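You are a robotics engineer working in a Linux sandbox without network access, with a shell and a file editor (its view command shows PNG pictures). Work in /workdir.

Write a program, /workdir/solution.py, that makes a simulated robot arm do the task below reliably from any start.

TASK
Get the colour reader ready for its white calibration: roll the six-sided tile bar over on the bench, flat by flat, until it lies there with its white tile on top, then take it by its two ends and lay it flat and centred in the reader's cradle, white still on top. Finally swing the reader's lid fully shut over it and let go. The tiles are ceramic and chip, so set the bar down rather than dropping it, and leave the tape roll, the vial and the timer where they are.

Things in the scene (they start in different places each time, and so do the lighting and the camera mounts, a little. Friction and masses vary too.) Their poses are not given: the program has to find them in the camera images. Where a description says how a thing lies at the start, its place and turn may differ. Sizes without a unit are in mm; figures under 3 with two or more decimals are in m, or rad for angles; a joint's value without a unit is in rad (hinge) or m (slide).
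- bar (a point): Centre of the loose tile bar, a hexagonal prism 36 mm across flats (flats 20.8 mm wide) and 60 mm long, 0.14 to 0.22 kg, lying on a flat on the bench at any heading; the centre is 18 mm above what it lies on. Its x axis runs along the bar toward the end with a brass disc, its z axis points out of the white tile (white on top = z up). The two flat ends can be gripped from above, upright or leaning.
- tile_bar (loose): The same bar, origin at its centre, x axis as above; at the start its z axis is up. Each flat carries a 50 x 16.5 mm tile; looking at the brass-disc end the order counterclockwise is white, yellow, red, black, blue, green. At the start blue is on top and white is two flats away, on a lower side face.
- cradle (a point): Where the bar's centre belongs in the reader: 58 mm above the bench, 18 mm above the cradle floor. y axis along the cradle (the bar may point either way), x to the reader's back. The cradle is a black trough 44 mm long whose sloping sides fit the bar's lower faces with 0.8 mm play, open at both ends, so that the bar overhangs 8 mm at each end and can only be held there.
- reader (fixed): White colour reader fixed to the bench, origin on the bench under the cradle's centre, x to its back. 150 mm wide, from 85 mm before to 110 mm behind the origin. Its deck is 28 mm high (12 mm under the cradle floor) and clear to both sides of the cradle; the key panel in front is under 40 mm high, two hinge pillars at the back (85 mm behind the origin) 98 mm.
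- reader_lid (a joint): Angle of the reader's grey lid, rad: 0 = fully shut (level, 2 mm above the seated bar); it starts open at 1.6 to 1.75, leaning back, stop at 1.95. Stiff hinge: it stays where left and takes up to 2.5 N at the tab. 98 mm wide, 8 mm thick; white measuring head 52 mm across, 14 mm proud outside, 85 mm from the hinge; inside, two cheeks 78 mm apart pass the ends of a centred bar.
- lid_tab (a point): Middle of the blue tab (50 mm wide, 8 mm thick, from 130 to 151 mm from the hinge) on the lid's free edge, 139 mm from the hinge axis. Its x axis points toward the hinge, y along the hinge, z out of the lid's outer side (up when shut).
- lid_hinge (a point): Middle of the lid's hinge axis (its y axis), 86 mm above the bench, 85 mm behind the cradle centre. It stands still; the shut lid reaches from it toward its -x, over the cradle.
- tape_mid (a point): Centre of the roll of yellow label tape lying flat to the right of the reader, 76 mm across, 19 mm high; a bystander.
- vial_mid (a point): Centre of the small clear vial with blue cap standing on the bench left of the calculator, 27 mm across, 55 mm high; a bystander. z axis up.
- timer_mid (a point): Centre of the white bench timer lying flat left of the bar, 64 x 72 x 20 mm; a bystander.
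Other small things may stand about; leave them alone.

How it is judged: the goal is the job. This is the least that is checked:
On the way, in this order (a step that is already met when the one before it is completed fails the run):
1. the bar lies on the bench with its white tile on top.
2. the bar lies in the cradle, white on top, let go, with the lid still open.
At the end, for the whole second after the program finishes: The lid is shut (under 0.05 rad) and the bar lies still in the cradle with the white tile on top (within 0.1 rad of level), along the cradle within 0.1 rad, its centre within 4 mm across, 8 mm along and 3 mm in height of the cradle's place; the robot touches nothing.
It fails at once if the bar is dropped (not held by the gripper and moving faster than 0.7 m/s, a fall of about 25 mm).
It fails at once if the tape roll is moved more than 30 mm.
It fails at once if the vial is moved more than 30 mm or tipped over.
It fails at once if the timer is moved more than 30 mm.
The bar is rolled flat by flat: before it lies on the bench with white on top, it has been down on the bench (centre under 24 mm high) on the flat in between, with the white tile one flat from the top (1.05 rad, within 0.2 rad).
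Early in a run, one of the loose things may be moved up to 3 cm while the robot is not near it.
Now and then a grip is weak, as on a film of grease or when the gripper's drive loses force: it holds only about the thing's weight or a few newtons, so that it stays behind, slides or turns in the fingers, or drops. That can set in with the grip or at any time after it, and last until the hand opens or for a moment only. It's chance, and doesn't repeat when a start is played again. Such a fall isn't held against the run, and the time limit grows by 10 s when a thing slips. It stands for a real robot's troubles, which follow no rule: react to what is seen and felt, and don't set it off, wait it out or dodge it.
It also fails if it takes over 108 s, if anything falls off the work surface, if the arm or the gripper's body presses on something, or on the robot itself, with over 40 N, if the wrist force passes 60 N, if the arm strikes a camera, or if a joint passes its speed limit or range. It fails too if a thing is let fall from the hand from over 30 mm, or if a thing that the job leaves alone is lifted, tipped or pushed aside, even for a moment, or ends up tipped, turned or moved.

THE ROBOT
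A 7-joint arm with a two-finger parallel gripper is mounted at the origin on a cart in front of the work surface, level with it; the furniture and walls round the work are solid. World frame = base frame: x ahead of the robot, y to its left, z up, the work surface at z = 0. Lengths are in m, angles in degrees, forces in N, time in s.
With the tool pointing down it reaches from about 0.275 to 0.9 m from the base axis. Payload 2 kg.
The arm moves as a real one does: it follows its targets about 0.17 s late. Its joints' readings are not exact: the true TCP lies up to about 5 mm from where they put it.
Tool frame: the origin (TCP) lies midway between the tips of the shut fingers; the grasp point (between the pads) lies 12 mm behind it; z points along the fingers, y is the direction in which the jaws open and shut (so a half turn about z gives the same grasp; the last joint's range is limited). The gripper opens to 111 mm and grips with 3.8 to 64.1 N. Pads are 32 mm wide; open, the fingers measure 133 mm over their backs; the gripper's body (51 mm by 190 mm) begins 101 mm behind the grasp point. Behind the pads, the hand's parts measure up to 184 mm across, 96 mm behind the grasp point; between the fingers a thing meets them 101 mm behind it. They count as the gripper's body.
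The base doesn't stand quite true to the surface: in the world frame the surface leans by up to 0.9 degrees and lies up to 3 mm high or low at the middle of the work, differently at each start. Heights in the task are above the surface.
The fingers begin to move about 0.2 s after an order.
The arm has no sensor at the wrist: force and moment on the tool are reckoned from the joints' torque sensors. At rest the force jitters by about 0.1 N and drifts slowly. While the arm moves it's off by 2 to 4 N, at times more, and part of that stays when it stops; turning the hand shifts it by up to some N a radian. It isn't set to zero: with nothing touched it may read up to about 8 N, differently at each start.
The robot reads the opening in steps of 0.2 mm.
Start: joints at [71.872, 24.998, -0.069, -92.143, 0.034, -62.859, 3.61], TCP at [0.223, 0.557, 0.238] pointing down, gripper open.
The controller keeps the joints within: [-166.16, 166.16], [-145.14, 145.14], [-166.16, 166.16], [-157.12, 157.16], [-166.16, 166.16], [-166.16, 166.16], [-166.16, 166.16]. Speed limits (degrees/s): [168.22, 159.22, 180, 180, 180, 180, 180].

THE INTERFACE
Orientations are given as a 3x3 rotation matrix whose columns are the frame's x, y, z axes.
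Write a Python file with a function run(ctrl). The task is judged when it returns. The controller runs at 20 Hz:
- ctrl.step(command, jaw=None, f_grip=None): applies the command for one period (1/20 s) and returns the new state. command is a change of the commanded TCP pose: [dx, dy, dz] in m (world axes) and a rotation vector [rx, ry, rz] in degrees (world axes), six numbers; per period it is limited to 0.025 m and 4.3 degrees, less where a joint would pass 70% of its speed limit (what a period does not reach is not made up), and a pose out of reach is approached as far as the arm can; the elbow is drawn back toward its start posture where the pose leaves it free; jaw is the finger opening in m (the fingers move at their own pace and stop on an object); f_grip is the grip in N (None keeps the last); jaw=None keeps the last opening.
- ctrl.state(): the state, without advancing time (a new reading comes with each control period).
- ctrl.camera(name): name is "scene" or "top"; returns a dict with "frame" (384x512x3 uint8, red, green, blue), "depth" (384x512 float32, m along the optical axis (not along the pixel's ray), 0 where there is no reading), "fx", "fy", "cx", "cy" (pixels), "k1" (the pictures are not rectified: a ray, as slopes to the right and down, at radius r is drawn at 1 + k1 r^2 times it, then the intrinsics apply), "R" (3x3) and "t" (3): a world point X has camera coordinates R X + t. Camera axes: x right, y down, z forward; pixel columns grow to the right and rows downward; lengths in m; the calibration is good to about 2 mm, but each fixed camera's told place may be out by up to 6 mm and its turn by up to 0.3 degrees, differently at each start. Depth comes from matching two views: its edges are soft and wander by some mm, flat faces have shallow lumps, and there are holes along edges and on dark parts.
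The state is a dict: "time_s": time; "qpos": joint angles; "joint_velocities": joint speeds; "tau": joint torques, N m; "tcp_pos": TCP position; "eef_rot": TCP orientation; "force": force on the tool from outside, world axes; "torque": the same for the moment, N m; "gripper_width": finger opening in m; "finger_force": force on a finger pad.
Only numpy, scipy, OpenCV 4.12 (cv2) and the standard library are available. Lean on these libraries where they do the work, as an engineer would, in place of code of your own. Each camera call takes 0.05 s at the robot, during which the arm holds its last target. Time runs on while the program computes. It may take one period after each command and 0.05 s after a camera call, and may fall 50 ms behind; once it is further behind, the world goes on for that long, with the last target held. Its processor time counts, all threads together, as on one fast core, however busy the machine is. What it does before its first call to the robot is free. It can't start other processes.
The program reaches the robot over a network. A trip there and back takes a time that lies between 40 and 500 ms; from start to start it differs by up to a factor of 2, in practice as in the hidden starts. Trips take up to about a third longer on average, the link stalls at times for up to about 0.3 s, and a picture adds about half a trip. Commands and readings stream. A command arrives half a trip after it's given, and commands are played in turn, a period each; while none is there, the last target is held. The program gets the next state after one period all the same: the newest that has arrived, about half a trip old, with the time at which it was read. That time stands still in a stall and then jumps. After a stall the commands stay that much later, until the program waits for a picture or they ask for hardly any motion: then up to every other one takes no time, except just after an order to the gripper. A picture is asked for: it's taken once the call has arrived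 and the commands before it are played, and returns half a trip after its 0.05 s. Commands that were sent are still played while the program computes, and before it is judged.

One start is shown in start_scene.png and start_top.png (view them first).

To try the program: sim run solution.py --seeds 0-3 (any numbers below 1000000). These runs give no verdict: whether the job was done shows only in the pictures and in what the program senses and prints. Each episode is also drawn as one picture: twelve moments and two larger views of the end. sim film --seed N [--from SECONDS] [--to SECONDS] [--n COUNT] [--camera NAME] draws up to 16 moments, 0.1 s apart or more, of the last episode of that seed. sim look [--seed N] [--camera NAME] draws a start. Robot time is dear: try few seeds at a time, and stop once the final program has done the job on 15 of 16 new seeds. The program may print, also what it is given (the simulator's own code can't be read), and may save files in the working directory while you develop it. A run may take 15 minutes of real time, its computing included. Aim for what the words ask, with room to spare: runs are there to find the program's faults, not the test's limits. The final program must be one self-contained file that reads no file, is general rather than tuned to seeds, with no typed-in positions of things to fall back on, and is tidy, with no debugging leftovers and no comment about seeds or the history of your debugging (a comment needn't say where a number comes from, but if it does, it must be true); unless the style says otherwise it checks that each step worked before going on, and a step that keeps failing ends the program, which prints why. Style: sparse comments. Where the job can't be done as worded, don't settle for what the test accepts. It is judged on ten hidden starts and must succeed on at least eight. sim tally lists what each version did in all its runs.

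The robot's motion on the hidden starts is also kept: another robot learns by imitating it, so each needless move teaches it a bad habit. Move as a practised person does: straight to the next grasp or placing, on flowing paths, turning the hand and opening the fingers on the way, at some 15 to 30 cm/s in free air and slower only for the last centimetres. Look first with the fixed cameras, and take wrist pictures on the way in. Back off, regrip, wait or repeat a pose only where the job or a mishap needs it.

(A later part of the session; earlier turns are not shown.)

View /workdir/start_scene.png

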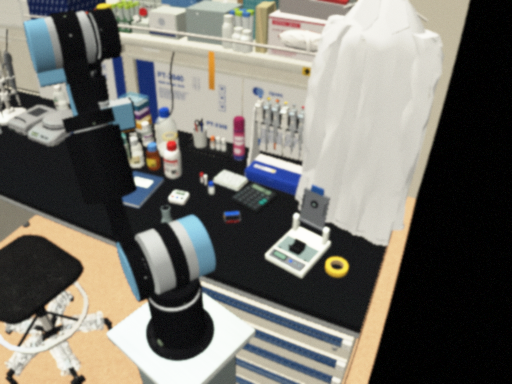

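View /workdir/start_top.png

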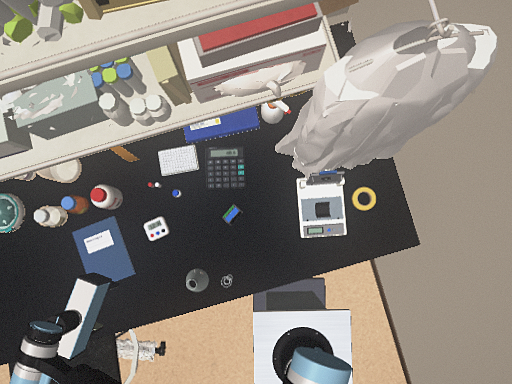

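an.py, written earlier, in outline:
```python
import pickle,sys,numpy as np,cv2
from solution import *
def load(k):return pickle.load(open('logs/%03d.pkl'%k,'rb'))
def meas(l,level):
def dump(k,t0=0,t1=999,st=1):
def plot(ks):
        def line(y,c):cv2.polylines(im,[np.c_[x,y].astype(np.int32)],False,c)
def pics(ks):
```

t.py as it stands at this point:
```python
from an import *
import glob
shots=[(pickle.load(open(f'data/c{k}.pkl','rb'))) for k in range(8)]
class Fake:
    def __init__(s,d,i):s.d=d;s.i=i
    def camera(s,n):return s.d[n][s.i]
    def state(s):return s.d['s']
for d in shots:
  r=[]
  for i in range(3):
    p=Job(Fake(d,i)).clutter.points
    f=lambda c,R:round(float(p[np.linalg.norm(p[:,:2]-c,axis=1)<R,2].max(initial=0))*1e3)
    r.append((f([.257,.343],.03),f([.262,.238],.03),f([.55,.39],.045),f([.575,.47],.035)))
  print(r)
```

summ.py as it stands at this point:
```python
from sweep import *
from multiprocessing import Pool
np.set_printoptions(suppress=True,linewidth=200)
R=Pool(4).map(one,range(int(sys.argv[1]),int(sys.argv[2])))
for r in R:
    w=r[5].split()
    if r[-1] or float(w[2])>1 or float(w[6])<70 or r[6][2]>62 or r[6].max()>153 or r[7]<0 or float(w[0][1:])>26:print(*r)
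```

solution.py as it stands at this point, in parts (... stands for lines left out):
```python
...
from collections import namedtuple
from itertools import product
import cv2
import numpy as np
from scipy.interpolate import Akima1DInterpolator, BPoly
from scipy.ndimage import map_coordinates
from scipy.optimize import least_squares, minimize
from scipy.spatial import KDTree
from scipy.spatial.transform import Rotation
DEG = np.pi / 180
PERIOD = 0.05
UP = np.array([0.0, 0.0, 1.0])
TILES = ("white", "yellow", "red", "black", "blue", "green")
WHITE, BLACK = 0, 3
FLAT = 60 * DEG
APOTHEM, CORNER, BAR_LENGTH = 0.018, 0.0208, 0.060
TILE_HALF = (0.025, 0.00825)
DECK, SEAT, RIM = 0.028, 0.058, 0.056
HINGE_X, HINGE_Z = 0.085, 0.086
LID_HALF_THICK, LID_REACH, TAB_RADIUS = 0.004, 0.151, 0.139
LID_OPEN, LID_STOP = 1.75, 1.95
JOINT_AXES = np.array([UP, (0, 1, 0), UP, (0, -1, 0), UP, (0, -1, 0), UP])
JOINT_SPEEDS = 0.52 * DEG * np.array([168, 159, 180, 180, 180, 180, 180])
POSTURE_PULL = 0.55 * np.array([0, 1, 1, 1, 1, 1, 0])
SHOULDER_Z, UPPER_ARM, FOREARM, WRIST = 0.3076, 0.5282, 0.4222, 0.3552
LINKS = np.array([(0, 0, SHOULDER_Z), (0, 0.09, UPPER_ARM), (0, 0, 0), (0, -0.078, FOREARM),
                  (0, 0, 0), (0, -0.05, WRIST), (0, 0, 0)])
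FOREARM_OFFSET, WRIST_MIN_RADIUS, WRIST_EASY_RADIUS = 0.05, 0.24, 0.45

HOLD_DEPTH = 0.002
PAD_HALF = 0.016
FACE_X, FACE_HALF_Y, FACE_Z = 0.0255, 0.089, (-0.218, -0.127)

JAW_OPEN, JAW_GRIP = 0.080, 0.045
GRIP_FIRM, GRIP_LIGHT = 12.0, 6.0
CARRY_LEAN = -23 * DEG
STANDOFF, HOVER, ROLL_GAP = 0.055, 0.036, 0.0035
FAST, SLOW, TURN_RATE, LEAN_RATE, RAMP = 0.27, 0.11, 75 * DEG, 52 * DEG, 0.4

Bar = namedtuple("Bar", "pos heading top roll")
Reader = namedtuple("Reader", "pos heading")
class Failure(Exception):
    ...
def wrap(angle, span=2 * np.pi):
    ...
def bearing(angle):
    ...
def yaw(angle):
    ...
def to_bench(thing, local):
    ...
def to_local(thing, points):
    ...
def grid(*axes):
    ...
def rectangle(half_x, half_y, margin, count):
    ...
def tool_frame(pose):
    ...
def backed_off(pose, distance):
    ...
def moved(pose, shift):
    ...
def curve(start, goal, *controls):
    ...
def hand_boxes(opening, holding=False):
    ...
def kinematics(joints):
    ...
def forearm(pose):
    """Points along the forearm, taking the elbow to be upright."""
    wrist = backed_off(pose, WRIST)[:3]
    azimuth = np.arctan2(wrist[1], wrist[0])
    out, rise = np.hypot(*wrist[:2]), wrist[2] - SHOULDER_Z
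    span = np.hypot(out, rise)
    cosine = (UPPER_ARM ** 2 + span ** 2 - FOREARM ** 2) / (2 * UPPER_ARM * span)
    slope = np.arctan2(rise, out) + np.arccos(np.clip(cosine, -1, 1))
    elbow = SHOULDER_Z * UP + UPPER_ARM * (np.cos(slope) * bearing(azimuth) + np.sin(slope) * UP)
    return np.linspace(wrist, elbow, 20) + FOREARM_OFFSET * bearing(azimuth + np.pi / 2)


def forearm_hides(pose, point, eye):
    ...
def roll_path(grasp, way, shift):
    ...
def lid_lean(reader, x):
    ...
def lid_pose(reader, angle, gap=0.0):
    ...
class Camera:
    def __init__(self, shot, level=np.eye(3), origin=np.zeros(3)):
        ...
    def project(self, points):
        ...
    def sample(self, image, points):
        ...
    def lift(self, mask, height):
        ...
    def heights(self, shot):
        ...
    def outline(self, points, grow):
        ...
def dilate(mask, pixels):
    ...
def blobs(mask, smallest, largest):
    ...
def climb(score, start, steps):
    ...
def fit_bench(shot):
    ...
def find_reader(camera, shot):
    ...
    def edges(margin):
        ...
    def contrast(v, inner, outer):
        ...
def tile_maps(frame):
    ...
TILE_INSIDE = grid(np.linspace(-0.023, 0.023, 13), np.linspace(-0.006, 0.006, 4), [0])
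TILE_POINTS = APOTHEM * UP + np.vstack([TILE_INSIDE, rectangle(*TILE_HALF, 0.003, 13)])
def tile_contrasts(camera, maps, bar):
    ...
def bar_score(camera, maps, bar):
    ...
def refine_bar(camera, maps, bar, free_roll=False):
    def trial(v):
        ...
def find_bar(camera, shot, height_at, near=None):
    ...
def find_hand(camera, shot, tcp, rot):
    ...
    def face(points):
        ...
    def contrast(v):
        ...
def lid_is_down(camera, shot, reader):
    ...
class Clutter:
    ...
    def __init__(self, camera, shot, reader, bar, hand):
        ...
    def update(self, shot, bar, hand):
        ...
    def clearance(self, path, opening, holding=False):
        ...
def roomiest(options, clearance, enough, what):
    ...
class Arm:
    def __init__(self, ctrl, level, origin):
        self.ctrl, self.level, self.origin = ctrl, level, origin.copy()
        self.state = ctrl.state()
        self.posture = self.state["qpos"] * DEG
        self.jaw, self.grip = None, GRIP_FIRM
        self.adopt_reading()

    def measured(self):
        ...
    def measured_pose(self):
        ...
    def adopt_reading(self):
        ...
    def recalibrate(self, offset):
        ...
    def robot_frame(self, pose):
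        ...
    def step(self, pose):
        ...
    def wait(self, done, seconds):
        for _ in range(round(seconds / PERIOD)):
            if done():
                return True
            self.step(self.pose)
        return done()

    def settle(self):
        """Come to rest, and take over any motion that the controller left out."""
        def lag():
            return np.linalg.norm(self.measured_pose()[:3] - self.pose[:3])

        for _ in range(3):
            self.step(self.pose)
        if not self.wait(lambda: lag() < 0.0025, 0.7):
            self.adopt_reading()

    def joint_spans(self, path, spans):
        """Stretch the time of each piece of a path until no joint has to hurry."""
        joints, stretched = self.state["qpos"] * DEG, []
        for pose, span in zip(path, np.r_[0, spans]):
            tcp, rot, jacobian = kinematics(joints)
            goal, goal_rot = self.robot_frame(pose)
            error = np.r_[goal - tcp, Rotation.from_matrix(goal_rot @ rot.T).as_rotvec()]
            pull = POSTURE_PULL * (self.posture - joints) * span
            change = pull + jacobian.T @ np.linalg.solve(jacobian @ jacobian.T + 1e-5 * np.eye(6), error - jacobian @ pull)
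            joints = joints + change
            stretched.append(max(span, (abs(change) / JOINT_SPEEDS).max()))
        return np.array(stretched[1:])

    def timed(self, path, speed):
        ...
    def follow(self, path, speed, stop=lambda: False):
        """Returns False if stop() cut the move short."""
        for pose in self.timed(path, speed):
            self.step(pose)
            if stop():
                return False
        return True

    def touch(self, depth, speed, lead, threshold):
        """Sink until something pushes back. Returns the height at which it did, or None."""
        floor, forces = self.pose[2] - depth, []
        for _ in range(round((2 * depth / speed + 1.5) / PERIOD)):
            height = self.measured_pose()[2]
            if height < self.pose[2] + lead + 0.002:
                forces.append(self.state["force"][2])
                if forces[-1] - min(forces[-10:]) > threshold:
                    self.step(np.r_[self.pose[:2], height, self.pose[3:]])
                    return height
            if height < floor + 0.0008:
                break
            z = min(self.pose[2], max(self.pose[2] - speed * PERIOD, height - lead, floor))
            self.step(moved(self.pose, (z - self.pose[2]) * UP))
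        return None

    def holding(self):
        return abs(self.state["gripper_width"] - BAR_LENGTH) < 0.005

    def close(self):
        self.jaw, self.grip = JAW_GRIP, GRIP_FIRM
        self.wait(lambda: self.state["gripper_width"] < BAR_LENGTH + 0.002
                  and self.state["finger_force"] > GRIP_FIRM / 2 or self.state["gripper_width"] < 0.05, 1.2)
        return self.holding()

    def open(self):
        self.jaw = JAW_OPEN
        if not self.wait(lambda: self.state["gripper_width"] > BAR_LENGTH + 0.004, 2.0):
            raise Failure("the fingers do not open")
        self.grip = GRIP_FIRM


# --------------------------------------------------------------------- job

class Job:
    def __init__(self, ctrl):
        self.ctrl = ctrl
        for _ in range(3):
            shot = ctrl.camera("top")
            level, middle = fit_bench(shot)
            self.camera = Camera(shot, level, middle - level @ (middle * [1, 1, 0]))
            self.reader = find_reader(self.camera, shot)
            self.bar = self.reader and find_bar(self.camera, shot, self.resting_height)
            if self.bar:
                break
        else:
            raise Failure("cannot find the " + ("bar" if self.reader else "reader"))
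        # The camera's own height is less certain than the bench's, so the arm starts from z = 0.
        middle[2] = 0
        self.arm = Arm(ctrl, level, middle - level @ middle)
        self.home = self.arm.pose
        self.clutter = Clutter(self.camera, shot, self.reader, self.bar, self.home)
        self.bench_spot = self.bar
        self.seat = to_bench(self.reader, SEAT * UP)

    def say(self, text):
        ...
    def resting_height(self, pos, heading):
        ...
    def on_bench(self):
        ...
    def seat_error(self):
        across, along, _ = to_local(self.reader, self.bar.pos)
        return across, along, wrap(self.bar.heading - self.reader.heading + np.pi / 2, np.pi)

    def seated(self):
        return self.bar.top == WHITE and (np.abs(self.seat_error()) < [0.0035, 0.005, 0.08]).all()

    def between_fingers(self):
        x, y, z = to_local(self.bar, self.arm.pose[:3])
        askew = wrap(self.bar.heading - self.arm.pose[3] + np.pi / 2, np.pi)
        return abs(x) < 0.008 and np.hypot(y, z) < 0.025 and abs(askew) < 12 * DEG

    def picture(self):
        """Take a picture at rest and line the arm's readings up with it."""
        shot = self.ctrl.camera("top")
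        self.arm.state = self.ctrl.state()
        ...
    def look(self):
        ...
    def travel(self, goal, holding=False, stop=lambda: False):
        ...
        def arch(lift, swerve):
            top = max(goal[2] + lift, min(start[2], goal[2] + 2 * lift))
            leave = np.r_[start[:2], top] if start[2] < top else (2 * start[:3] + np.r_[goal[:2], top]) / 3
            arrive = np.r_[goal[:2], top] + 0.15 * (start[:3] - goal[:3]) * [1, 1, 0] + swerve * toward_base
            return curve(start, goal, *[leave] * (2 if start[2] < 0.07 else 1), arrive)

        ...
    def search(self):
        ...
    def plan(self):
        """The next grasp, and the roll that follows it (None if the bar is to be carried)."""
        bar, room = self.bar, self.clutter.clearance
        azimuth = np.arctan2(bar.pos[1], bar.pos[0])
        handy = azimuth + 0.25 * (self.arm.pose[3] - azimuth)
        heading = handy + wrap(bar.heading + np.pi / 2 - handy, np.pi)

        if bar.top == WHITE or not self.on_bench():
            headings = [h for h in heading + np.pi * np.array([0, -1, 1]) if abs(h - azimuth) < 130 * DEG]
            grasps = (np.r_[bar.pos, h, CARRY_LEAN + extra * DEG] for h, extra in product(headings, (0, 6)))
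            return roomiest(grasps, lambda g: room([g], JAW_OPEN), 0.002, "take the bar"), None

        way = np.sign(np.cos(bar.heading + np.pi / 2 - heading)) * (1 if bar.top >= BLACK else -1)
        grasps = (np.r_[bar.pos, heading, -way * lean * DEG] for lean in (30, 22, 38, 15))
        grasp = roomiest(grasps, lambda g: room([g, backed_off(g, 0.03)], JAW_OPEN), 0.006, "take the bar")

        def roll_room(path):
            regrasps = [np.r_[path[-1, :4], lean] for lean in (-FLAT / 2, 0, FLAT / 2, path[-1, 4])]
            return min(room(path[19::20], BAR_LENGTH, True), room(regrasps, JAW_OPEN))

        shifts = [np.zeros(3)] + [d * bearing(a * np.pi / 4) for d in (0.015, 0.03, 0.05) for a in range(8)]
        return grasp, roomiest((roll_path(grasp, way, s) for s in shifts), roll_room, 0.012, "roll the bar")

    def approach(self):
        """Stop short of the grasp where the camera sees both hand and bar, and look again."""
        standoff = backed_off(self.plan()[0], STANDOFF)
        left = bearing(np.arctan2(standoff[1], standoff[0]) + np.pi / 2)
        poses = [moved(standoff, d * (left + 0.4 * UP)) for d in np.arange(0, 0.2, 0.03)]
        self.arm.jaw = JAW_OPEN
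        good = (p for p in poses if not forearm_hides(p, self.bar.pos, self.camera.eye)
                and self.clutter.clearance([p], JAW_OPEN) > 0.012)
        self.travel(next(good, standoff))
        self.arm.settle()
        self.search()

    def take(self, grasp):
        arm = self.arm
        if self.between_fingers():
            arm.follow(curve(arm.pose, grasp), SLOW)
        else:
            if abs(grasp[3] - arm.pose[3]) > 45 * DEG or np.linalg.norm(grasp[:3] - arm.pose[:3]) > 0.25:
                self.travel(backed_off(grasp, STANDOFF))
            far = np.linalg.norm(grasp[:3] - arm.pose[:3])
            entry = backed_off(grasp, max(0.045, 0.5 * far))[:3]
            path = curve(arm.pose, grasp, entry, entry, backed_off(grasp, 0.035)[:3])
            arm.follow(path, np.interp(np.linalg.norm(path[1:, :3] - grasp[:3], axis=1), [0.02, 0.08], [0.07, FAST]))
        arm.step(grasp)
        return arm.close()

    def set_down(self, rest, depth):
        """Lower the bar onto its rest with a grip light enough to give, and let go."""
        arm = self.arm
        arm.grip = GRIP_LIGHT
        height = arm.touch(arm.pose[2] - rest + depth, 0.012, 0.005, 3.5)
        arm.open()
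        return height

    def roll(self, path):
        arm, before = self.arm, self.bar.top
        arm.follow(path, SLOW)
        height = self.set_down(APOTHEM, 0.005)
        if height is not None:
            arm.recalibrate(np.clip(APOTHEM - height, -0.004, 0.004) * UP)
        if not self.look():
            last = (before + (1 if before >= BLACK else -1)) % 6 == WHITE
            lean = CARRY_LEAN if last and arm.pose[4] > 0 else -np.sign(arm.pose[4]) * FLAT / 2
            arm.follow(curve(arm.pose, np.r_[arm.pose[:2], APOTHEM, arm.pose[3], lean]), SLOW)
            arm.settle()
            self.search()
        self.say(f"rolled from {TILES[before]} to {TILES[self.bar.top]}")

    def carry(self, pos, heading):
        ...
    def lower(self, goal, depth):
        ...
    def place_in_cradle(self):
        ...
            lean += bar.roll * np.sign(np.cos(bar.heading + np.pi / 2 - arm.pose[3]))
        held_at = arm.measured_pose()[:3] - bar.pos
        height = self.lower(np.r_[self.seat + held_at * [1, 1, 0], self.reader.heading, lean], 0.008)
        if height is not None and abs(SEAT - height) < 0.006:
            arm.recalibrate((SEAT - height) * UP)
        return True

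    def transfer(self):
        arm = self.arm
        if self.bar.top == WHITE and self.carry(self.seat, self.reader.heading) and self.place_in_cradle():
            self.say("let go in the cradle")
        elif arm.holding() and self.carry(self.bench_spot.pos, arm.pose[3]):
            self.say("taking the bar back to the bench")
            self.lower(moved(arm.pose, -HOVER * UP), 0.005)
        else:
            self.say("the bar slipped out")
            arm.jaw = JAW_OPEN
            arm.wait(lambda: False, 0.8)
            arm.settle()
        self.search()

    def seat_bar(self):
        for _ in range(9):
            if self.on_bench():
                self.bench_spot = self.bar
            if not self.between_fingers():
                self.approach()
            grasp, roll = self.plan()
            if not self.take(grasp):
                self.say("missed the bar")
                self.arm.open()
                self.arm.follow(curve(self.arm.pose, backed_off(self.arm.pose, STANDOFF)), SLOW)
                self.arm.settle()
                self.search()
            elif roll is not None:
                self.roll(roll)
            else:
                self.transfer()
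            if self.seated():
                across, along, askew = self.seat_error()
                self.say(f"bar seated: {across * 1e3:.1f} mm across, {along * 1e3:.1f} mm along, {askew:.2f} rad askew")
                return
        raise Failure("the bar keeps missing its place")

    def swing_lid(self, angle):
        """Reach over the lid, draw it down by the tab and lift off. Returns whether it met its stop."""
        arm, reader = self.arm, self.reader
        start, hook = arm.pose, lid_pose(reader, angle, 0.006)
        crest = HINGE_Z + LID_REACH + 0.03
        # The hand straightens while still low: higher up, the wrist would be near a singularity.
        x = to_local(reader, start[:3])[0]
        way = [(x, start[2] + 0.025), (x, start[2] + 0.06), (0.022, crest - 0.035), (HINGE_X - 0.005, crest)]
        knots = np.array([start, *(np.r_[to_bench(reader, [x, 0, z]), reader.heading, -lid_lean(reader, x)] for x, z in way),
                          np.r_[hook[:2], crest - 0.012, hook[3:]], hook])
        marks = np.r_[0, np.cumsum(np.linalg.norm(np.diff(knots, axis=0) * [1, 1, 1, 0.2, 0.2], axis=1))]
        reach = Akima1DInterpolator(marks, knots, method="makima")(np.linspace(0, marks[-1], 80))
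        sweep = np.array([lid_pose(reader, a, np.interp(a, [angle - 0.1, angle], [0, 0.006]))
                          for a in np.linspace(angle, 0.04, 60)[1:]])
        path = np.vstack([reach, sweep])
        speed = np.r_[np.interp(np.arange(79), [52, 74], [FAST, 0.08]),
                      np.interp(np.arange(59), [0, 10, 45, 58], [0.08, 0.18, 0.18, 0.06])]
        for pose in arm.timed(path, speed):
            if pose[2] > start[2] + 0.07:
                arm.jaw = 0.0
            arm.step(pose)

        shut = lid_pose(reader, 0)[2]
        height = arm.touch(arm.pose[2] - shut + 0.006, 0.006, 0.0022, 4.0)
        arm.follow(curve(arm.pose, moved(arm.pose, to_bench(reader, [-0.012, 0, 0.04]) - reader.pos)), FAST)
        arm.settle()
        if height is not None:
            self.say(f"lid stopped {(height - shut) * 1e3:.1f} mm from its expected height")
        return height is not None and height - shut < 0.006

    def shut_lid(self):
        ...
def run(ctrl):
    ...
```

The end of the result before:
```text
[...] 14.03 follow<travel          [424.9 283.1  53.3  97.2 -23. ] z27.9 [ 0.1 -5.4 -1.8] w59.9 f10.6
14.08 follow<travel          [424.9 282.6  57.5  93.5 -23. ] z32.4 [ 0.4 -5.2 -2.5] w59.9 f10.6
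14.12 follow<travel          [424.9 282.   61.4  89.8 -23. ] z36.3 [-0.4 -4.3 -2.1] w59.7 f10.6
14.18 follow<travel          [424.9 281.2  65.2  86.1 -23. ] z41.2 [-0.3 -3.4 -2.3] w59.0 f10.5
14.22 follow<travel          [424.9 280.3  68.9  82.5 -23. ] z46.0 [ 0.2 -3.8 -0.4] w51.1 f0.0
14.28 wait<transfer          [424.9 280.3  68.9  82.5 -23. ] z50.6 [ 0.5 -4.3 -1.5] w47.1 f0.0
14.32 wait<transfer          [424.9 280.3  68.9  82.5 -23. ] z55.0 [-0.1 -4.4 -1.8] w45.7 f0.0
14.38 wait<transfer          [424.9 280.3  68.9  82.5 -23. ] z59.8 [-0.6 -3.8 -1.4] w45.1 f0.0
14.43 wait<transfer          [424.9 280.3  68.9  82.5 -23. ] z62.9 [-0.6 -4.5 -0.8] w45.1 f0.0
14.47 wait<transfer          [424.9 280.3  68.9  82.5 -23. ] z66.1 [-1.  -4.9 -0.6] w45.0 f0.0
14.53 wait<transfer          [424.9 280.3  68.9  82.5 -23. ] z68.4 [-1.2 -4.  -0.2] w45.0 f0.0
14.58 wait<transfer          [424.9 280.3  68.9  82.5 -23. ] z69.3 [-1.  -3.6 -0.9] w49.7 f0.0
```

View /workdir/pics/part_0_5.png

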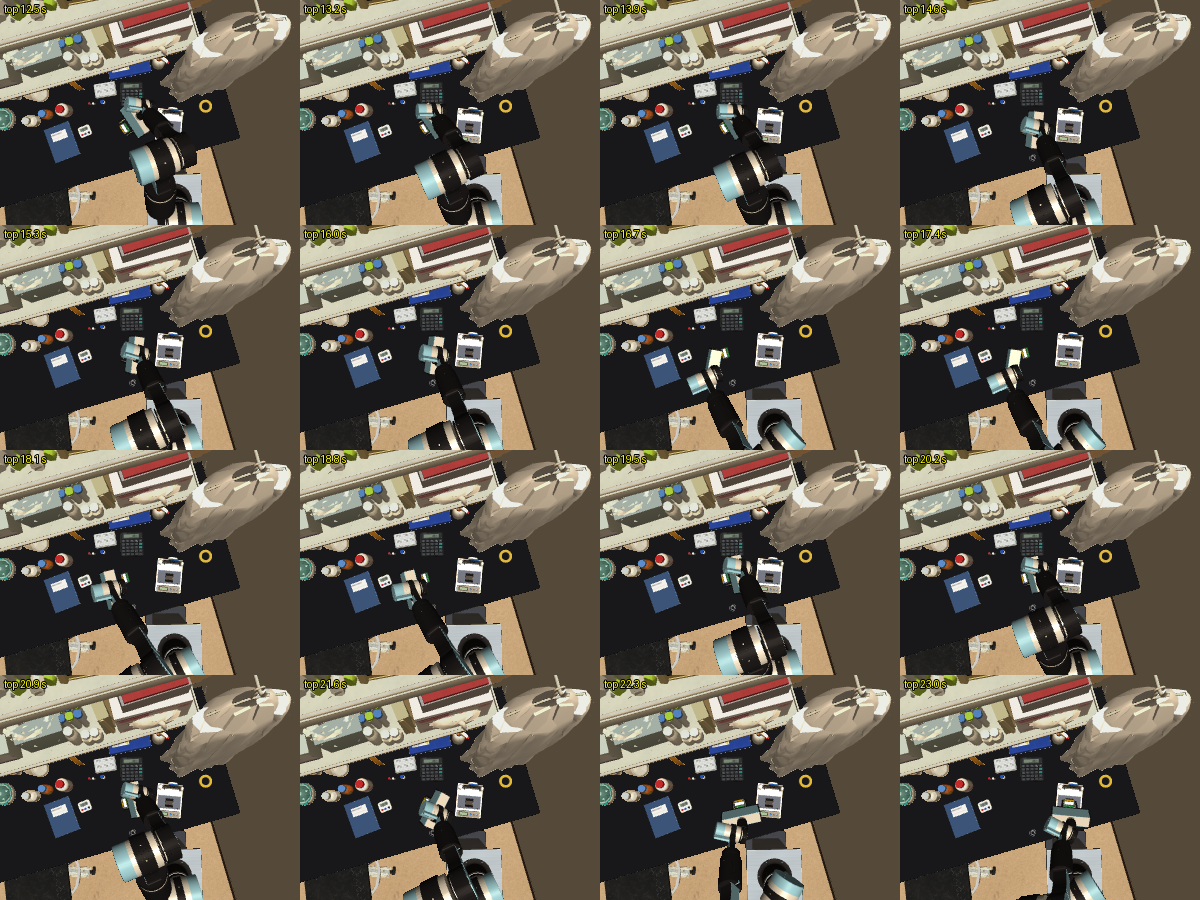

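```bash
cd /workdir; cat > t.py <<'E'
from an import *
import os
for k in range(len(os.listdir('logs'))):
    L,P,level=load(k);shot=P[0][0];lv,mid=fit_bench(shot);cam=Camera(shot,lv,mid-lv@(mid*[1,1,0]))
    a,b=[find_bar(cam,p[0],lambda *_:.018) for p in P[:2]]
    d=np.abs(cv2.blur(P[0][0]['frame'],(3,3)).astype(int)-cv2.blur(P[-1][0]['frame'],(3,3))).max(-1)
    print(k,a.pos[:2].round(3),round(a.heading/DEG),((b.pos-a.pos)*1e3).round(1),round(wrap(b.heading-a.heading)/DEG),'look dist %.3f'%np.linalg.norm(L[P[1][2]-1][1][:3]-a.pos))
eye=np.array([.445,.13,1.47])
for pos in([.45,.23],[.42,.3],[.47,.32],[.46,.39]):
    r=[]
    for h in range(-70,70,10):
        g=np.r_[pos,.018,h*DEG,30*DEG];s=backed_off(g,.055);left=bearing(np.arctan2(s[1],s[0])+np.pi/2)
        f=lambda sg:next((round(d*100) for d in np.arange(0,.3,.015) if not forearm_hides(moved(s,d*(sg*left+.4*UP)),g[:3],eye)),99)
        r.append((h,f(1),f(-1)))
    print(pos,[x for x in r if x[1]])
E
python3 t.py
```

```text
0 [0.477 0.387] 99 [-0.  -0.1  0. ] 0 look dist 0.110
1 [0.474 0.328] -166 [15. 10.  0.] -1 look dist 0.055
2 [0.453 0.24 ] 316 [0.1 0.1 0. ] 1 look dist 0.055
3 [0.469 0.312] 244 [0. 0. 0.] 0 look dist 0.055
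4 [0.433 0.287] 230 [20.7 -8.5  0. ] 0 look dist 0.055
5 [0.433 0.287] 230 [20.8 -8.4  0. ] 0 look dist 0.055
6 [0.474 0.328] -166 [15.  10.1  0. ] -1 look dist 0.055
7 [0.455 0.279] 303 [-0.   0.1  0. ] 0 look dist 0.055
8 [0.446 0.371] 123 [-0.1  0.   0. ] 0 look dist 0.055
9 [0.478 0.238] 316 [15.2  3.1  0. ] 1 look dist 0.055
10 [0.402 0.302] -148 [-0.  0.  0.] 0 look dist 0.055
[0.45, 0.23] [(-40, 20, 2), (-30, 16, 4), (-20, 15, 8), (-10, 12, 12), (0, 9, 15), (10, 6, 20), (20, 2, 22)]
[0.42, 0.3] [(-40, 18, 3), (-30, 15, 6), (-20, 14, 9), (-10, 10, 14), (0, 8, 16), (10, 4, 21), (20, 2, 24)]
[0.47, 0.32] [(-50, 18, 2), (-40, 18, 3), (-30, 16, 6), (-20, 14, 9), (-10, 10, 12), (0, 9, 16), (10, 4, 20), (20, 2, 24)]
[0.46, 0.39] [(-50, 16, 2), (-40, 16, 4), (-30, 15, 8), (-20, 14, 10), (-10, 10, 14), (0, 8, 16), (10, 4, 21), (20, 2, 24)]
```

```bash
cd /workdir; cat > t.py <<'E'
from an import *
import os
X=[]
for k in range(len(os.listdir('logs'))):
    L,P,level=load(k)
    for c,s,i in P[1:4]:
        pose=L[i-1][1];q=s['qpos']*DEG
        if pose[2]>.12:continue
        Ru=Rotation.from_euler('ZYZ',q[:3]).as_matrix();e=SHOULDER_Z*UP+Ru@[0,.012,UPPER_ARM]
        f=forearm(pose);w=backed_off(pose,WRIST)[:3];left=bearing(np.arctan2(w[1],w[0])+np.pi/2)
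        X.append(((w-pose[:3])@left,(e-f[-1])@left,(w-pose[:3])@np.cross(left,UP)))
for x in sorted(X):print(np.round(x,3))
E
python3 t.py
```

```text
[-0.219 -0.183  0.006]
[-0.219 -0.184  0.006]
[-0.178 -0.128 -0.002]
[-0.169 -0.131  0.053]
[-0.169 -0.111  0.055]
[-0.144 -0.085  0.104]
[-0.144 -0.085  0.104]
[-0.142 -0.083  0.107]
[-0.142 -0.082  0.107]
[-0.126 -0.087  0.125]
[-0.124 -0.084  0.128]
[-0.089 -0.115 -0.154]
[-0.087 -0.036  0.155]
[-0.087 -0.112 -0.155]
[-0.016 -0.024  0.177]
[-0.005 -0.003 -0.178]
[ 0.002 -0.035  0.178]
[ 0.003 -0.037  0.178]
[ 0.031  0.023 -0.175]
[ 0.033  0.028 -0.174]
[ 0.037 -0.023  0.174]
[ 0.041 -0.016  0.173]
[ 0.041 -0.027  0.173]
[ 0.042 -0.009  0.173]
[ 0.122  0.142 -0.129]
[ 0.127  0.149 -0.124]
[ 0.141 -0.004  0.108]
[0.141 0.    0.108]
[0.159 0.014 0.079]
[ 0.175  0.157 -0.028]
[0.176 0.162 0.02 ]
[0.176 0.158 0.02 ]
```

```bash
cd /workdir; python3 - <<'E'
s=open('solution.py').read()
def rep(a,b):
    global s
    assert s.count(a)==1,a
    s=s.replace(a,b)
rep('"""Points along the forearm, taking the elbow to be upright."""','"""Points along the forearm, roughly: the elbow swings out to the side the wrist leans to."""')
rep("""    return np.linspace(wrist, elbow, 20) + FOREARM_OFFSET * bearing(azimuth + np.pi / 2)
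""","""    left = bearing(azimuth + np.pi / 2)
    elbow += 0.7 * ((wrist - pose[:3]) @ left) * left
    return np.linspace(wrist, elbow, 20) + FOREARM_OFFSET * left
""")
rep("""        poses = [moved(standoff, d * (left + 0.4 * UP)) for d in np.arange(0, 0.2, 0.03)]
""","""        sideways = sorted(np.arange(-4, 8) * 0.02, key=lambda d: max(d, -1.5 * d))
        poses = [moved(standoff, d * left + 0.3 * abs(d) * UP) for d in sideways]
""")
rep("JAW_OPEN, JAW_GRIP = 0.080, 0.045","JAW_OPEN, JAW_GRIP = 0.080, 0.025")
rep("""        self.jaw, self.grip = None, GRIP_FIRM
""","""        self.jaw, self.grip = JAW_OPEN, GRIP_FIRM
""")
rep("""        self.arm.jaw = JAW_OPEN
        good""","""        good""")
i=s.index("    def settle(");j=s.index("    def joint_spans")
s=s[:i]+'''    def settle(self):
        """Come to rest, and take over any motion that the controller left out."""
        for _ in range(18):
            before = self.state
            self.step(self.pose)
            crept = np.linalg.norm(self.state["tcp_pos"] - before["tcp_pos"])
            if 0 < crept < 0.0005 and np.linalg.norm(self.measured_pose()[:3] - self.pose[:3]) < 0.0025:
                return
        if self.state["time_s"] > before["time_s"]:
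            self.adopt_reading()

'''+s[j:]
rep("def touch(self, depth, speed, lead, threshold):","def touch(self, depth, speed, lead, threshold, press=0.0):")
rep('''"""Sink until something pushes back. Returns the height at which it did, or None."""''','''"""Sink, never more than lead ahead of the arm, until something pushes back; returns where, or None."""''')
rep("self.step(np.r_[self.pose[:2], height, self.pose[3:]])","self.step(np.r_[self.pose[:2], height - press, self.pose[3:]])")
rep("0.012, 0.005, 3.5)","0.012, 0.005, 3.5, press=0.001)")
rep("0.006, 0.006, 0.0022, 4.0","0.006, 0.006, 0.0022, 5.5")
rep("np.linspace(angle, 0.04, 60)","np.linspace(angle, 0.036, 60)")
i=s.index("    def holding(");j=s.index("# --------------------------------------------------------------------- job")
s=s[:i]+'''    def holding(self):
        return self.state["gripper_width"] > JAW_GRIP + 0.007 and self.state["gripper_width"] > self.held - 0.008

    def close(self, size):
        """Returns whether the fingers stopped on something of the given size."""
        self.jaw, self.held = JAW_GRIP, size
        shut = self.wait(lambda: self.state["gripper_width"] < size + 0.002, 1.2)
        return shut and self.holding()

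    def open(self):
        self.jaw = JAW_OPEN
        if not self.wait(lambda: self.state["gripper_width"] > self.held + 0.004, 2.0):
            raise Failure("the fingers do not open")
        self.grip = GRIP_FIRM


'''+s[j:]
rep("""self.state["gripper_width"] > JAW_GRIP + 0.007 and self.state["gripper_width"] > self.held - 0.008""","""self.state["gripper_width"] > self.held - 0.008""")
rep("self.jaw, self.grip = JAW_OPEN, GRIP_FIRM\n","self.jaw, self.grip, self.held = JAW_OPEN, GRIP_FIRM, BAR_LENGTH\n")
rep("""            leave = np.r_[start[:2], top] if start[2] < top else (2 * start[:3] + np.r_[goal[:2], top]) / 3
""","""            leave = np.r_[start[:2], top] if start[2] < top else (2 * start[:3] + np.r_[goal[:2], top]) / 3
""")
i=s.index("    def plan(");j=s.index("        way = np.sign")
s=s[:i]+'''    def handy(self, heading, pos):
        """Of the two headings that give the same grasp, the one that suits the last joint."""
        azimuth = np.arctan2(pos[1], pos[0])
        easy = azimuth + 0.25 * (self.arm.pose[3] - azimuth)
        return easy + wrap(heading - easy, np.pi)

    def plan(self):
        """The next grasp, and the roll that follows it (None if the bar is to be carried)."""
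        bar, room = self.bar, self.clutter.clearance
        heading = self.handy(bar.heading + np.pi / 2, bar.pos)
        ends_free = max(room([np.r_[bar.pos, heading, lean]], JAW_OPEN) for lean in (-0.3, 0.3)) > -0.002

        if not ends_free:
            # After a fall it may lie with an end against something: then it is fetched out by its sides.
            grasps = (np.r_[bar.pos - SIDE_DEPTH * UP, self.handy(bar.heading, bar.pos), lean * DEG] for lean in (0, -15, 15))
            return roomiest(grasps, lambda g: room([g], JAW_OPEN), 0.004, "take the bar"), None
        if bar.top == WHITE or not self.on_bench():
            azimuth = np.arctan2(bar.pos[1], bar.pos[0])
            headings = [h for h in heading + np.pi * np.array([0, -1, 1]) if abs(h - azimuth) < 130 * DEG]
            grasps = (np.r_[bar.pos, h, CARRY_LEAN + extra * DEG] for h, extra in product(headings, (0, 4)))
            return roomiest(grasps, lambda g: room([g], JAW_OPEN), 0.002, "take the bar"), None

'''+s[j:]
rep("HOLD_DEPTH = 0.002","HOLD_DEPTH, SIDE_DEPTH = 0.002, 0.005")
i=s.index("    def take(");j=s.index("    def set_down")
s=s[:i]+'''    def take(self, grasp):
        arm = self.arm
        if self.straddles(arm.pose) and self.straddles(grasp):
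            arm.follow(curve(arm.pose, grasp), SLOW)
        else:
            if (abs(grasp[3:] - arm.pose[3:]) > 25 * DEG).any() or np.linalg.norm(grasp[:3] - arm.pose[:3]) > 0.2:
                self.travel(backed_off(grasp, STANDOFF))
            far = np.linalg.norm(grasp[:3] - arm.pose[:3])
            entries = (backed_off(grasp, max(0.045, 0.5 * far) + extra)[:3] for extra in (0, 0.025, 0.05))
            paths = (curve(arm.pose, grasp, entry, entry, backed_off(grasp, 0.035)[:3]) for entry in entries)
            path = roomiest(paths, lambda p: self.clutter.clearance(p[4:40:5], JAW_OPEN), 0.005, "reach the bar")
            arm.follow(path, np.interp(np.linalg.norm(path[1:, :3] - grasp[:3], axis=1), [0.02, 0.08], [0.07, FAST]))
        arm.step(grasp)
        return arm.close(BAR_LENGTH if self.straddles(grasp) else 2 * CORNER)

'''+s[j:]
rep("""    def between_fingers(self):
        x, y, z = to_local(self.bar, self.arm.pose[:3])
        askew = wrap(self.bar.heading - self.arm.pose[3] + np.pi / 2, np.pi)
""",'''    def straddles(self, pose):
        """Whether the open fingers would stand at the bar's two ends."""
        x, y, z = to_local(self.bar, pose[:3])
        askew = wrap(self.bar.heading - pose[3] + np.pi / 2, np.pi)
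''')
rep("askew) < 12 * DEG","askew) < 12 * DEG")
rep("if self.straddles(arm.pose) and self.straddles(grasp):","if self.straddles(arm.pose) and abs(grasp[3] - arm.pose[3]) < 15 * DEG:")
rep("""            if self.on_bench():
                self.bench_spot = self.bar
            if not self.between_fingers():""","""            if not self.straddles(self.arm.pose):""")
rep("""        self.say(f"rolled from""","""        self.bench_spot = self.bar
        self.say(f"rolled from""")
i=s.index("    def transfer(");j=s.index("    def seat_bar")
s=s[:i]+'''    def place_on_bench(self, by_ends):
        arm, spot = self.arm, self.bench_spot
        pos = spot.pos if by_ends else spot.pos - SIDE_DEPTH * UP
        if not self.carry(pos, self.handy(spot.heading + by_ends * np.pi / 2, pos)):
            return False
        self.lower(np.r_[pos, arm.pose[3:]], 0.005)
        return True

    def transfer(self):
        arm = self.arm
        by_ends = self.straddles(arm.pose)
        if by_ends and self.bar.top == WHITE and self.carry(self.seat, self.reader.heading) and self.place_in_cradle():
            self.say("let go in the cradle")
        elif arm.holding() and self.place_on_bench(by_ends):
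            self.say("put the bar back on the bench")
        else:
            self.say("the bar slipped out")
            arm.jaw = JAW_OPEN
            arm.wait(lambda: False, 0.6)
            arm.settle()
        self.search()

'''+s[j:]
open('solution.py','w').write(s)
E
python3 t.py >/dev/null; cat > t.py <<'E'
from an import *
eye=np.array([.445,.13,1.47])
for pos in([.45,.23],[.42,.3],[.47,.32],[.46,.39]):
    r=[]
    for h in range(-70,70,10):
        g=np.r_[pos,.018,h*DEG,30*DEG];s=backed_off(g,.055);left=bearing(np.arctan2(s[1],s[0])+np.pi/2)
        f=lambda sg:next((round(d*100) for d in np.arange(0,.3,.02) if not forearm_hides(moved(s,d*(sg*left+.3*UP)),g[:3],eye)),99)
        r.append((h,f(1),f(-1)))
    print(pos,[x for x in r if x[1]])
E
python3 t.py; OMP_NUM_THREADS=1 python3 summ.py 0 120; sed -n '/^# -.* job/,$p' solution.py
```

```text
[0.45, 0.23] [(-20, 22, 2), (-10, 20, 6), (0, 16, 12), (10, 10, 20), (20, 4, 28)]
[0.42, 0.3] [(-20, 20, 2), (-10, 18, 6), (0, 14, 12), (10, 10, 20), (20, 4, 28)]
[0.47, 0.32] [(-20, 22, 2), (-10, 20, 6), (0, 16, 12), (10, 10, 18), (20, 4, 26)]
[0.46, 0.39] [(-20, 20, 2), (-10, 18, 6), (0, 16, 10), (10, 12, 18), (20, 6, 24)]
65 [0.41 0.  ] 16 [0.49 0.4 ] 160 T44.9 drop 0.0 peak 0.28 shelf 145 [72. 45. 15. 98. 13. 63. 62.] 25 the bar keeps missing its place
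98 [ 0.42 -0.08] 16 [0.43 0.4 ] -91 T24.6 drop 0.0 peak 0.52 shelf 122 [ 93.  53.  42. 154.  55.  74.  72.] 1 
118 [0.48 0.04] -10 [0.39 0.35] -8 T25.4 drop 0.0 peak 0.53 shelf 195 [ 73.  57.  41. 133.  98.  71. 158.] 11 
# --------------------------------------------------------------------- job

class Job:
    def __init__(self, ctrl):
        self.ctrl = ctrl
        for _ in range(3):
            shot = ctrl.camera("top")
            level, middle = fit_bench(shot)
            self.camera = Camera(shot, level, middle - level @ (middle * [1, 1, 0]))
            self.reader = find_reader(self.camera, shot)
            self.bar = self.reader and find_bar(self.camera, shot, self.resting_height)
            if self.bar:
                break
        else:
            raise Failure("cannot find the " + ("bar" if self.reader else "reader"))
        # The camera's own height is less certain than the bench's, so the arm starts from z = 0.
        middle[2] = 0
        self.arm = Arm(ctrl, level, middle - level @ middle)
        self.home = self.arm.pose
        self.clutter = Clutter(self.camera, shot, self.reader, self.bar, self.home)
        self.bench_spot = self.bar
        self.seat = to_bench(self.reader, SEAT * UP)

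    def say(self, text):
        print(f"{self.arm.state['time_s']:5.1f} s  {text}")

    def resting_height(self, pos, heading):
        x, y, _ = to_local(self.reader, pos)
        if abs(x) < 0.028 and abs(y) < 0.028:
            aligned = abs(wrap(heading - self.reader.heading + np.pi / 2, np.pi)) < 20 * DEG
            return SEAT if aligned else RIM + APOTHEM
        return APOTHEM + (DECK if -0.085 < x < 0.11 and abs(y) < 0.075 else 0)

    def on_bench(self):
        return self.bar.pos[2] < DECK

    def seat_error(self):
        across, along, _ = to_local(self.reader, self.bar.pos)
        return across, along, wrap(self.bar.heading - self.reader.heading + np.pi / 2, np.pi)

    def seated(self):
        return self.bar.top == WHITE and (np.abs(self.seat_error()) < [0.0035, 0.005, 0.08]).all()

    def straddles(self, pose):
        """Whether the open fingers would stand at the bar's two ends."""
        x, y, z = to_local(self.bar, pose[:3])
        askew = wrap(self.bar.heading - pose[3] + np.pi / 2, np.pi)
        return abs(x) < 0.008 and np.hypot(y, z) < 0.025 and abs(askew) < 12 * DEG

    def picture(self):
        """Take a picture at rest and line the arm's readings up with it."""
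        shot = self.ctrl.camera("top")
        self.arm.state = self.ctrl.state()
        offset = find_hand(self.camera, shot, *self.arm.measured())
        if offset is not None:
            self.arm.recalibrate(offset)
        return shot

    def look(self):
        shot = self.picture()
        bar = find_bar(self.camera, shot, self.resting_height)
        if bar:
            self.bar = bar
            self.clutter.update(shot, bar, self.arm.pose)
        return bar is not None

    def travel(self, goal, holding=False, stop=lambda: False):
        start = self.arm.pose
        toward_base = -bearing(self.reader.heading)

        def arch(lift, swerve):
            top = max(goal[2] + lift, min(start[2], goal[2] + 2 * lift))
            leave = np.r_[start[:2], top] if start[2] < top else (2 * start[:3] + np.r_[goal[:2], top]) / 3
            arrive = np.r_[goal[:2], top] + 0.15 * (start[:3] - goal[:3]) * [1, 1, 0] + swerve * toward_base
            return curve(start, goal, *[leave] * (2 if start[2] < 0.07 else 1), arrive)

        paths = (arch(*o) for o in product((0.02, 0.05, 0.09, 0.13), (0, 0.05)))
        opening = BAR_LENGTH if holding else JAW_OPEN
        path = roomiest(paths, lambda p: self.clutter.clearance(p[10::4], opening, holding), 0.018, "move the hand")
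        return self.arm.follow(path, FAST, stop)

    def search(self):
        """Look for the bar, drawing the hand further out of the way each time it is hidden."""
        for share in (0, 0.3, 1):
            if share:
                aside = self.arm.pose + share * (self.home - self.arm.pose)
                self.travel(np.r_[aside[:2], max(aside[2], 0.13), aside[3:]])
                self.arm.settle()
            if self.look():
                return
        raise Failure("cannot see the bar lying on a flat anywhere")

    def handy(self, heading, pos):
        """Of the two headings that give the same grasp, the one that suits the last joint."""
        azimuth = np.arctan2(pos[1], pos[0])
        easy = azimuth + 0.25 * (self.arm.pose[3] - azimuth)
        return easy + wrap(heading - easy, np.pi)

    def plan(self):
        """The next grasp, and the roll that follows it (None if the bar is to be carried)."""
        bar, room = self.bar, self.clutter.clearance
        heading = self.handy(bar.heading + np.pi / 2, bar.pos)
        ends_free = max(room([np.r_[bar.pos, heading, lean]], JAW_OPEN) for lean in (-0.3, 0.3)) > -0.002

        if not ends_free:
            # After a fall it may lie with an end against something: then it is fetched out by its sides.
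            grasps = (np.r_[bar.pos - SIDE_DEPTH * UP, self.handy(bar.heading, bar.pos), lean * DEG] for lean in (0, -15, 15))
            return roomiest(grasps, lambda g: room([g], JAW_OPEN), 0.004, "take the bar"), None
        if bar.top == WHITE or not self.on_bench():
            azimuth = np.arctan2(bar.pos[1], bar.pos[0])
            headings = [h for h in heading + np.pi * np.array([0, -1, 1]) if abs(h - azimuth) < 130 * DEG]
            grasps = (np.r_[bar.pos, h, CARRY_LEAN + extra * DEG] for h, extra in product(headings, (0, 4)))
            return roomiest(grasps, lambda g: room([g], JAW_OPEN), 0.002, "take the bar"), None

        way = np.sign(np.cos(bar.heading + np.pi / 2 - heading)) * (1 if bar.top >= BLACK else -1)
        grasps = (np.r_[bar.pos, heading, -way * lean * DEG] for lean in (30, 22, 38, 15))
        grasp = roomiest(grasps, lambda g: room([g, backed_off(g, 0.03)], JAW_OPEN), 0.006, "take the bar")

        def roll_room(path):
            regrasps = [np.r_[path[-1, :4], lean] for lean in (-FLAT / 2, 0, FLAT / 2, path[-1, 4])]
            return min(room(path[19::20], BAR_LENGTH, True), room(regrasps, JAW_OPEN))

        shifts = [np.zeros(3)] + [d * bearing(a * np.pi / 4) for d in (0.015, 0.03, 0.05) for a in range(8)]
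        return grasp, roomiest((roll_path(grasp, way, s) for s in shifts), roll_room, 0.012, "roll the bar")

    def approach(self):
        """Stop short of the grasp where the camera sees both hand and bar, and look again."""
        standoff = backed_off(self.plan()[0], STANDOFF)
        left = bearing(np.arctan2(standoff[1], standoff[0]) + np.pi / 2)
        sideways = sorted(np.arange(-4, 8) * 0.02, key=lambda d: max(d, -1.5 * d))
        poses = [moved(standoff, d * left + 0.3 * abs(d) * UP) for d in sideways]
        good = (p for p in poses if not forearm_hides(p, self.bar.pos, self.camera.eye)
                and self.clutter.clearance([p], JAW_OPEN) > 0.012)
        self.travel(next(good, standoff))
        self.arm.settle()
        self.search()

    def take(self, grasp):
        arm = self.arm
        if self.straddles(arm.pose) and abs(grasp[3] - arm.pose[3]) < 15 * DEG:
            arm.follow(curve(arm.pose, grasp), SLOW)
        else:
            if (abs(grasp[3:] - arm.pose[3:]) > 25 * DEG).any() or np.linalg.norm(grasp[:3] - arm.pose[:3]) > 0.2:
                self.travel(backed_off(grasp, STANDOFF))
            far = np.linalg.norm(grasp[:3] - arm.pose[:3])
            entries = (backed_off(grasp, max(0.045, 0.5 * far) + extra)[:3] for extra in (0, 0.025, 0.05))
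            paths = (curve(arm.pose, grasp, entry, entry, backed_off(grasp, 0.035)[:3]) for entry in entries)
            path = roomiest(paths, lambda p: self.clutter.clearance(p[4:40:5], JAW_OPEN), 0.005, "reach the bar")
            arm.follow(path, np.interp(np.linalg.norm(path[1:, :3] - grasp[:3], axis=1), [0.02, 0.08], [0.07, FAST]))
        arm.step(grasp)
        return arm.close(BAR_LENGTH if self.straddles(grasp) else 2 * CORNER)

    def set_down(self, rest, depth):
        """Lower the bar onto its rest with a grip light enough to give, and let go."""
        arm = self.arm
        arm.grip = GRIP_LIGHT
        height = arm.touch(arm.pose[2] - rest + depth, 0.012, 0.005, 3.5, press=0.001)
        arm.open()
        return height

    def roll(self, path):
        arm, before = self.arm, self.bar.top
        arm.follow(path, SLOW)
        height = self.set_down(APOTHEM, 0.005)
        if height is not None:
            arm.recalibrate(np.clip(APOTHEM - height, -0.004, 0.004) * UP)
        if not self.look():
            last = (before + (1 if before >= BLACK else -1)) % 6 == WHITE
            lean = CARRY_LEAN if last and arm.pose[4] > 0 else -np.sign(arm.pose[4]) * FLAT / 2
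            arm.follow(curve(arm.pose, np.r_[arm.pose[:2], APOTHEM, arm.pose[3], lean]), SLOW)
            arm.settle()
            self.search()
        self.bench_spot = self.bar
        self.say(f"rolled from {TILES[before]} to {TILES[self.bar.top]}")

    def carry(self, pos, heading):
        """Bring the held bar to hover over pos. Returns False if it is lost on the way."""
        arm = self.arm
        if self.travel(np.r_[pos + HOVER * UP, heading, arm.pose[4]], True, lambda: not arm.holding()):
            arm.settle()
        return arm.holding()

    def lower(self, goal, depth):
        arm = self.arm
        above = moved(goal, 0.005 * UP)
        arm.follow(curve(arm.pose, above, np.r_[goal[:2], arm.pose[2]]), 0.08)
        return self.set_down(goal[2], depth)

    def place_in_cradle(self):
        """Returns False, with the bar still held, if it has turned too far in the fingers."""
        arm = self.arm
        shot = self.picture()
        bar = find_bar(self.camera, shot, lambda *_: arm.pose[2], near=arm.pose[:3])
        if not bar or bar.top != WHITE:
            return False
        turned = refine_bar(self.camera, tile_maps(shot["frame"]), bar, free_roll=True)
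        lean = arm.pose[4]
        if abs(turned.roll) > 9 * DEG:
            bar = turned
            lean += bar.roll * np.sign(np.cos(bar.heading + np.pi / 2 - arm.pose[3]))
        held_at = arm.measured_pose()[:3] - bar.pos
        height = self.lower(np.r_[self.seat + held_at * [1, 1, 0], self.reader.heading, lean], 0.008)
        if height is not None and abs(SEAT - height) < 0.006:
            arm.recalibrate((SEAT - height) * UP)
        return True

    def place_on_bench(self, by_ends):
        arm, spot = self.arm, self.bench_spot
        pos = spot.pos if by_ends else spot.pos - SIDE_DEPTH * UP
        if not self.carry(pos, self.handy(spot.heading + by_ends * np.pi / 2, pos)):
            return False
        self.lower(np.r_[pos, arm.pose[3:]], 0.005)
        return True

    def transfer(self):
        arm = self.arm
        by_ends = self.straddles(arm.pose)
        if by_ends and self.bar.top == WHITE and self.carry(self.seat, self.reader.heading) and self.place_in_cradle():
            self.say("let go in the cradle")
        elif arm.holding() and self.place_on_bench(by_ends):
            self.say("put the bar back on the bench")
        else:
            self.say("the bar slipped out")
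            arm.jaw = JAW_OPEN
            arm.wait(lambda: False, 0.6)
            arm.settle()
        self.search()

    def seat_bar(self):
        for _ in range(9):
            if not self.straddles(self.arm.pose):
                self.approach()
            grasp, roll = self.plan()
            if not self.take(grasp):
                self.say("missed the bar")
                self.arm.open()
                self.arm.follow(curve(self.arm.pose, backed_off(self.arm.pose, STANDOFF)), SLOW)
                self.arm.settle()
                self.search()
            elif roll is not None:
                self.roll(roll)
            else:
                self.transfer()
            if self.seated():
                across, along, askew = self.seat_error()
                self.say(f"bar seated: {across * 1e3:.1f} mm across, {along * 1e3:.1f} mm along, {askew:.2f} rad askew")
                return
        raise Failure("the bar keeps missing its place")

    def swing_lid(self, angle):
        """Reach over the lid, draw it down by the tab and lift off. Returns whether it met its stop."""
        arm, reader = self.arm, self.reader
        start, hook = arm.pose, lid_pose(reader, angle, 0.006)
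        crest = HINGE_Z + LID_REACH + 0.03
        # The hand straightens while still low: higher up, the wrist would be near a singularity.
        x = to_local(reader, start[:3])[0]
        way = [(x, start[2] + 0.025), (x, start[2] + 0.06), (0.022, crest - 0.035), (HINGE_X - 0.005, crest)]
        knots = np.array([start, *(np.r_[to_bench(reader, [x, 0, z]), reader.heading, -lid_lean(reader, x)] for x, z in way),
                          np.r_[hook[:2], crest - 0.012, hook[3:]], hook])
        marks = np.r_[0, np.cumsum(np.linalg.norm(np.diff(knots, axis=0) * [1, 1, 1, 0.2, 0.2], axis=1))]
        reach = Akima1DInterpolator(marks, knots, method="makima")(np.linspace(0, marks[-1], 80))
        sweep = np.array([lid_pose(reader, a, np.interp(a, [angle - 0.1, angle], [0, 0.006]))
                          for a in np.linspace(angle, 0.036, 60)[1:]])
        path = np.vstack([reach, sweep])
        speed = np.r_[np.interp(np.arange(79), [52, 74], [FAST, 0.08]),
                      np.interp(np.arange(59), [0, 10, 45, 58], [0.08, 0.18, 0.18, 0.06])]
        for pose in arm.timed(path, speed):
            if pose[2] > start[2] + 0.07:
                arm.jaw = 0.0
            arm.step(pose)

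        shut = lid_pose(reader, 0)[2]
        height = arm.touch(arm.pose[2] - shut + 0.006, 0.006, 0.0022, 5.5)
        arm.follow(curve(arm.pose, moved(arm.pose, to_bench(reader, [-0.012, 0, 0.04]) - reader.pos)), FAST)
        arm.settle()
        if height is not None:
            self.say(f"lid stopped {(height - shut) * 1e3:.1f} mm from its expected height")
        return height is not None and height - shut < 0.006

    def shut_lid(self):
        for angle in (LID_OPEN, LID_STOP):
            if self.swing_lid(angle) and lid_is_down(self.camera, self.ctrl.camera("top"), self.reader):
                self.say("lid shut")
                return
        raise Failure("the lid does not shut")


def run(ctrl):
    cv2.setNumThreads(1)
    try:
        job = Job(ctrl)
        job.seat_bar()
        job.shut_lid()
    except Failure as reason:
        print("stopped:", reason)
```

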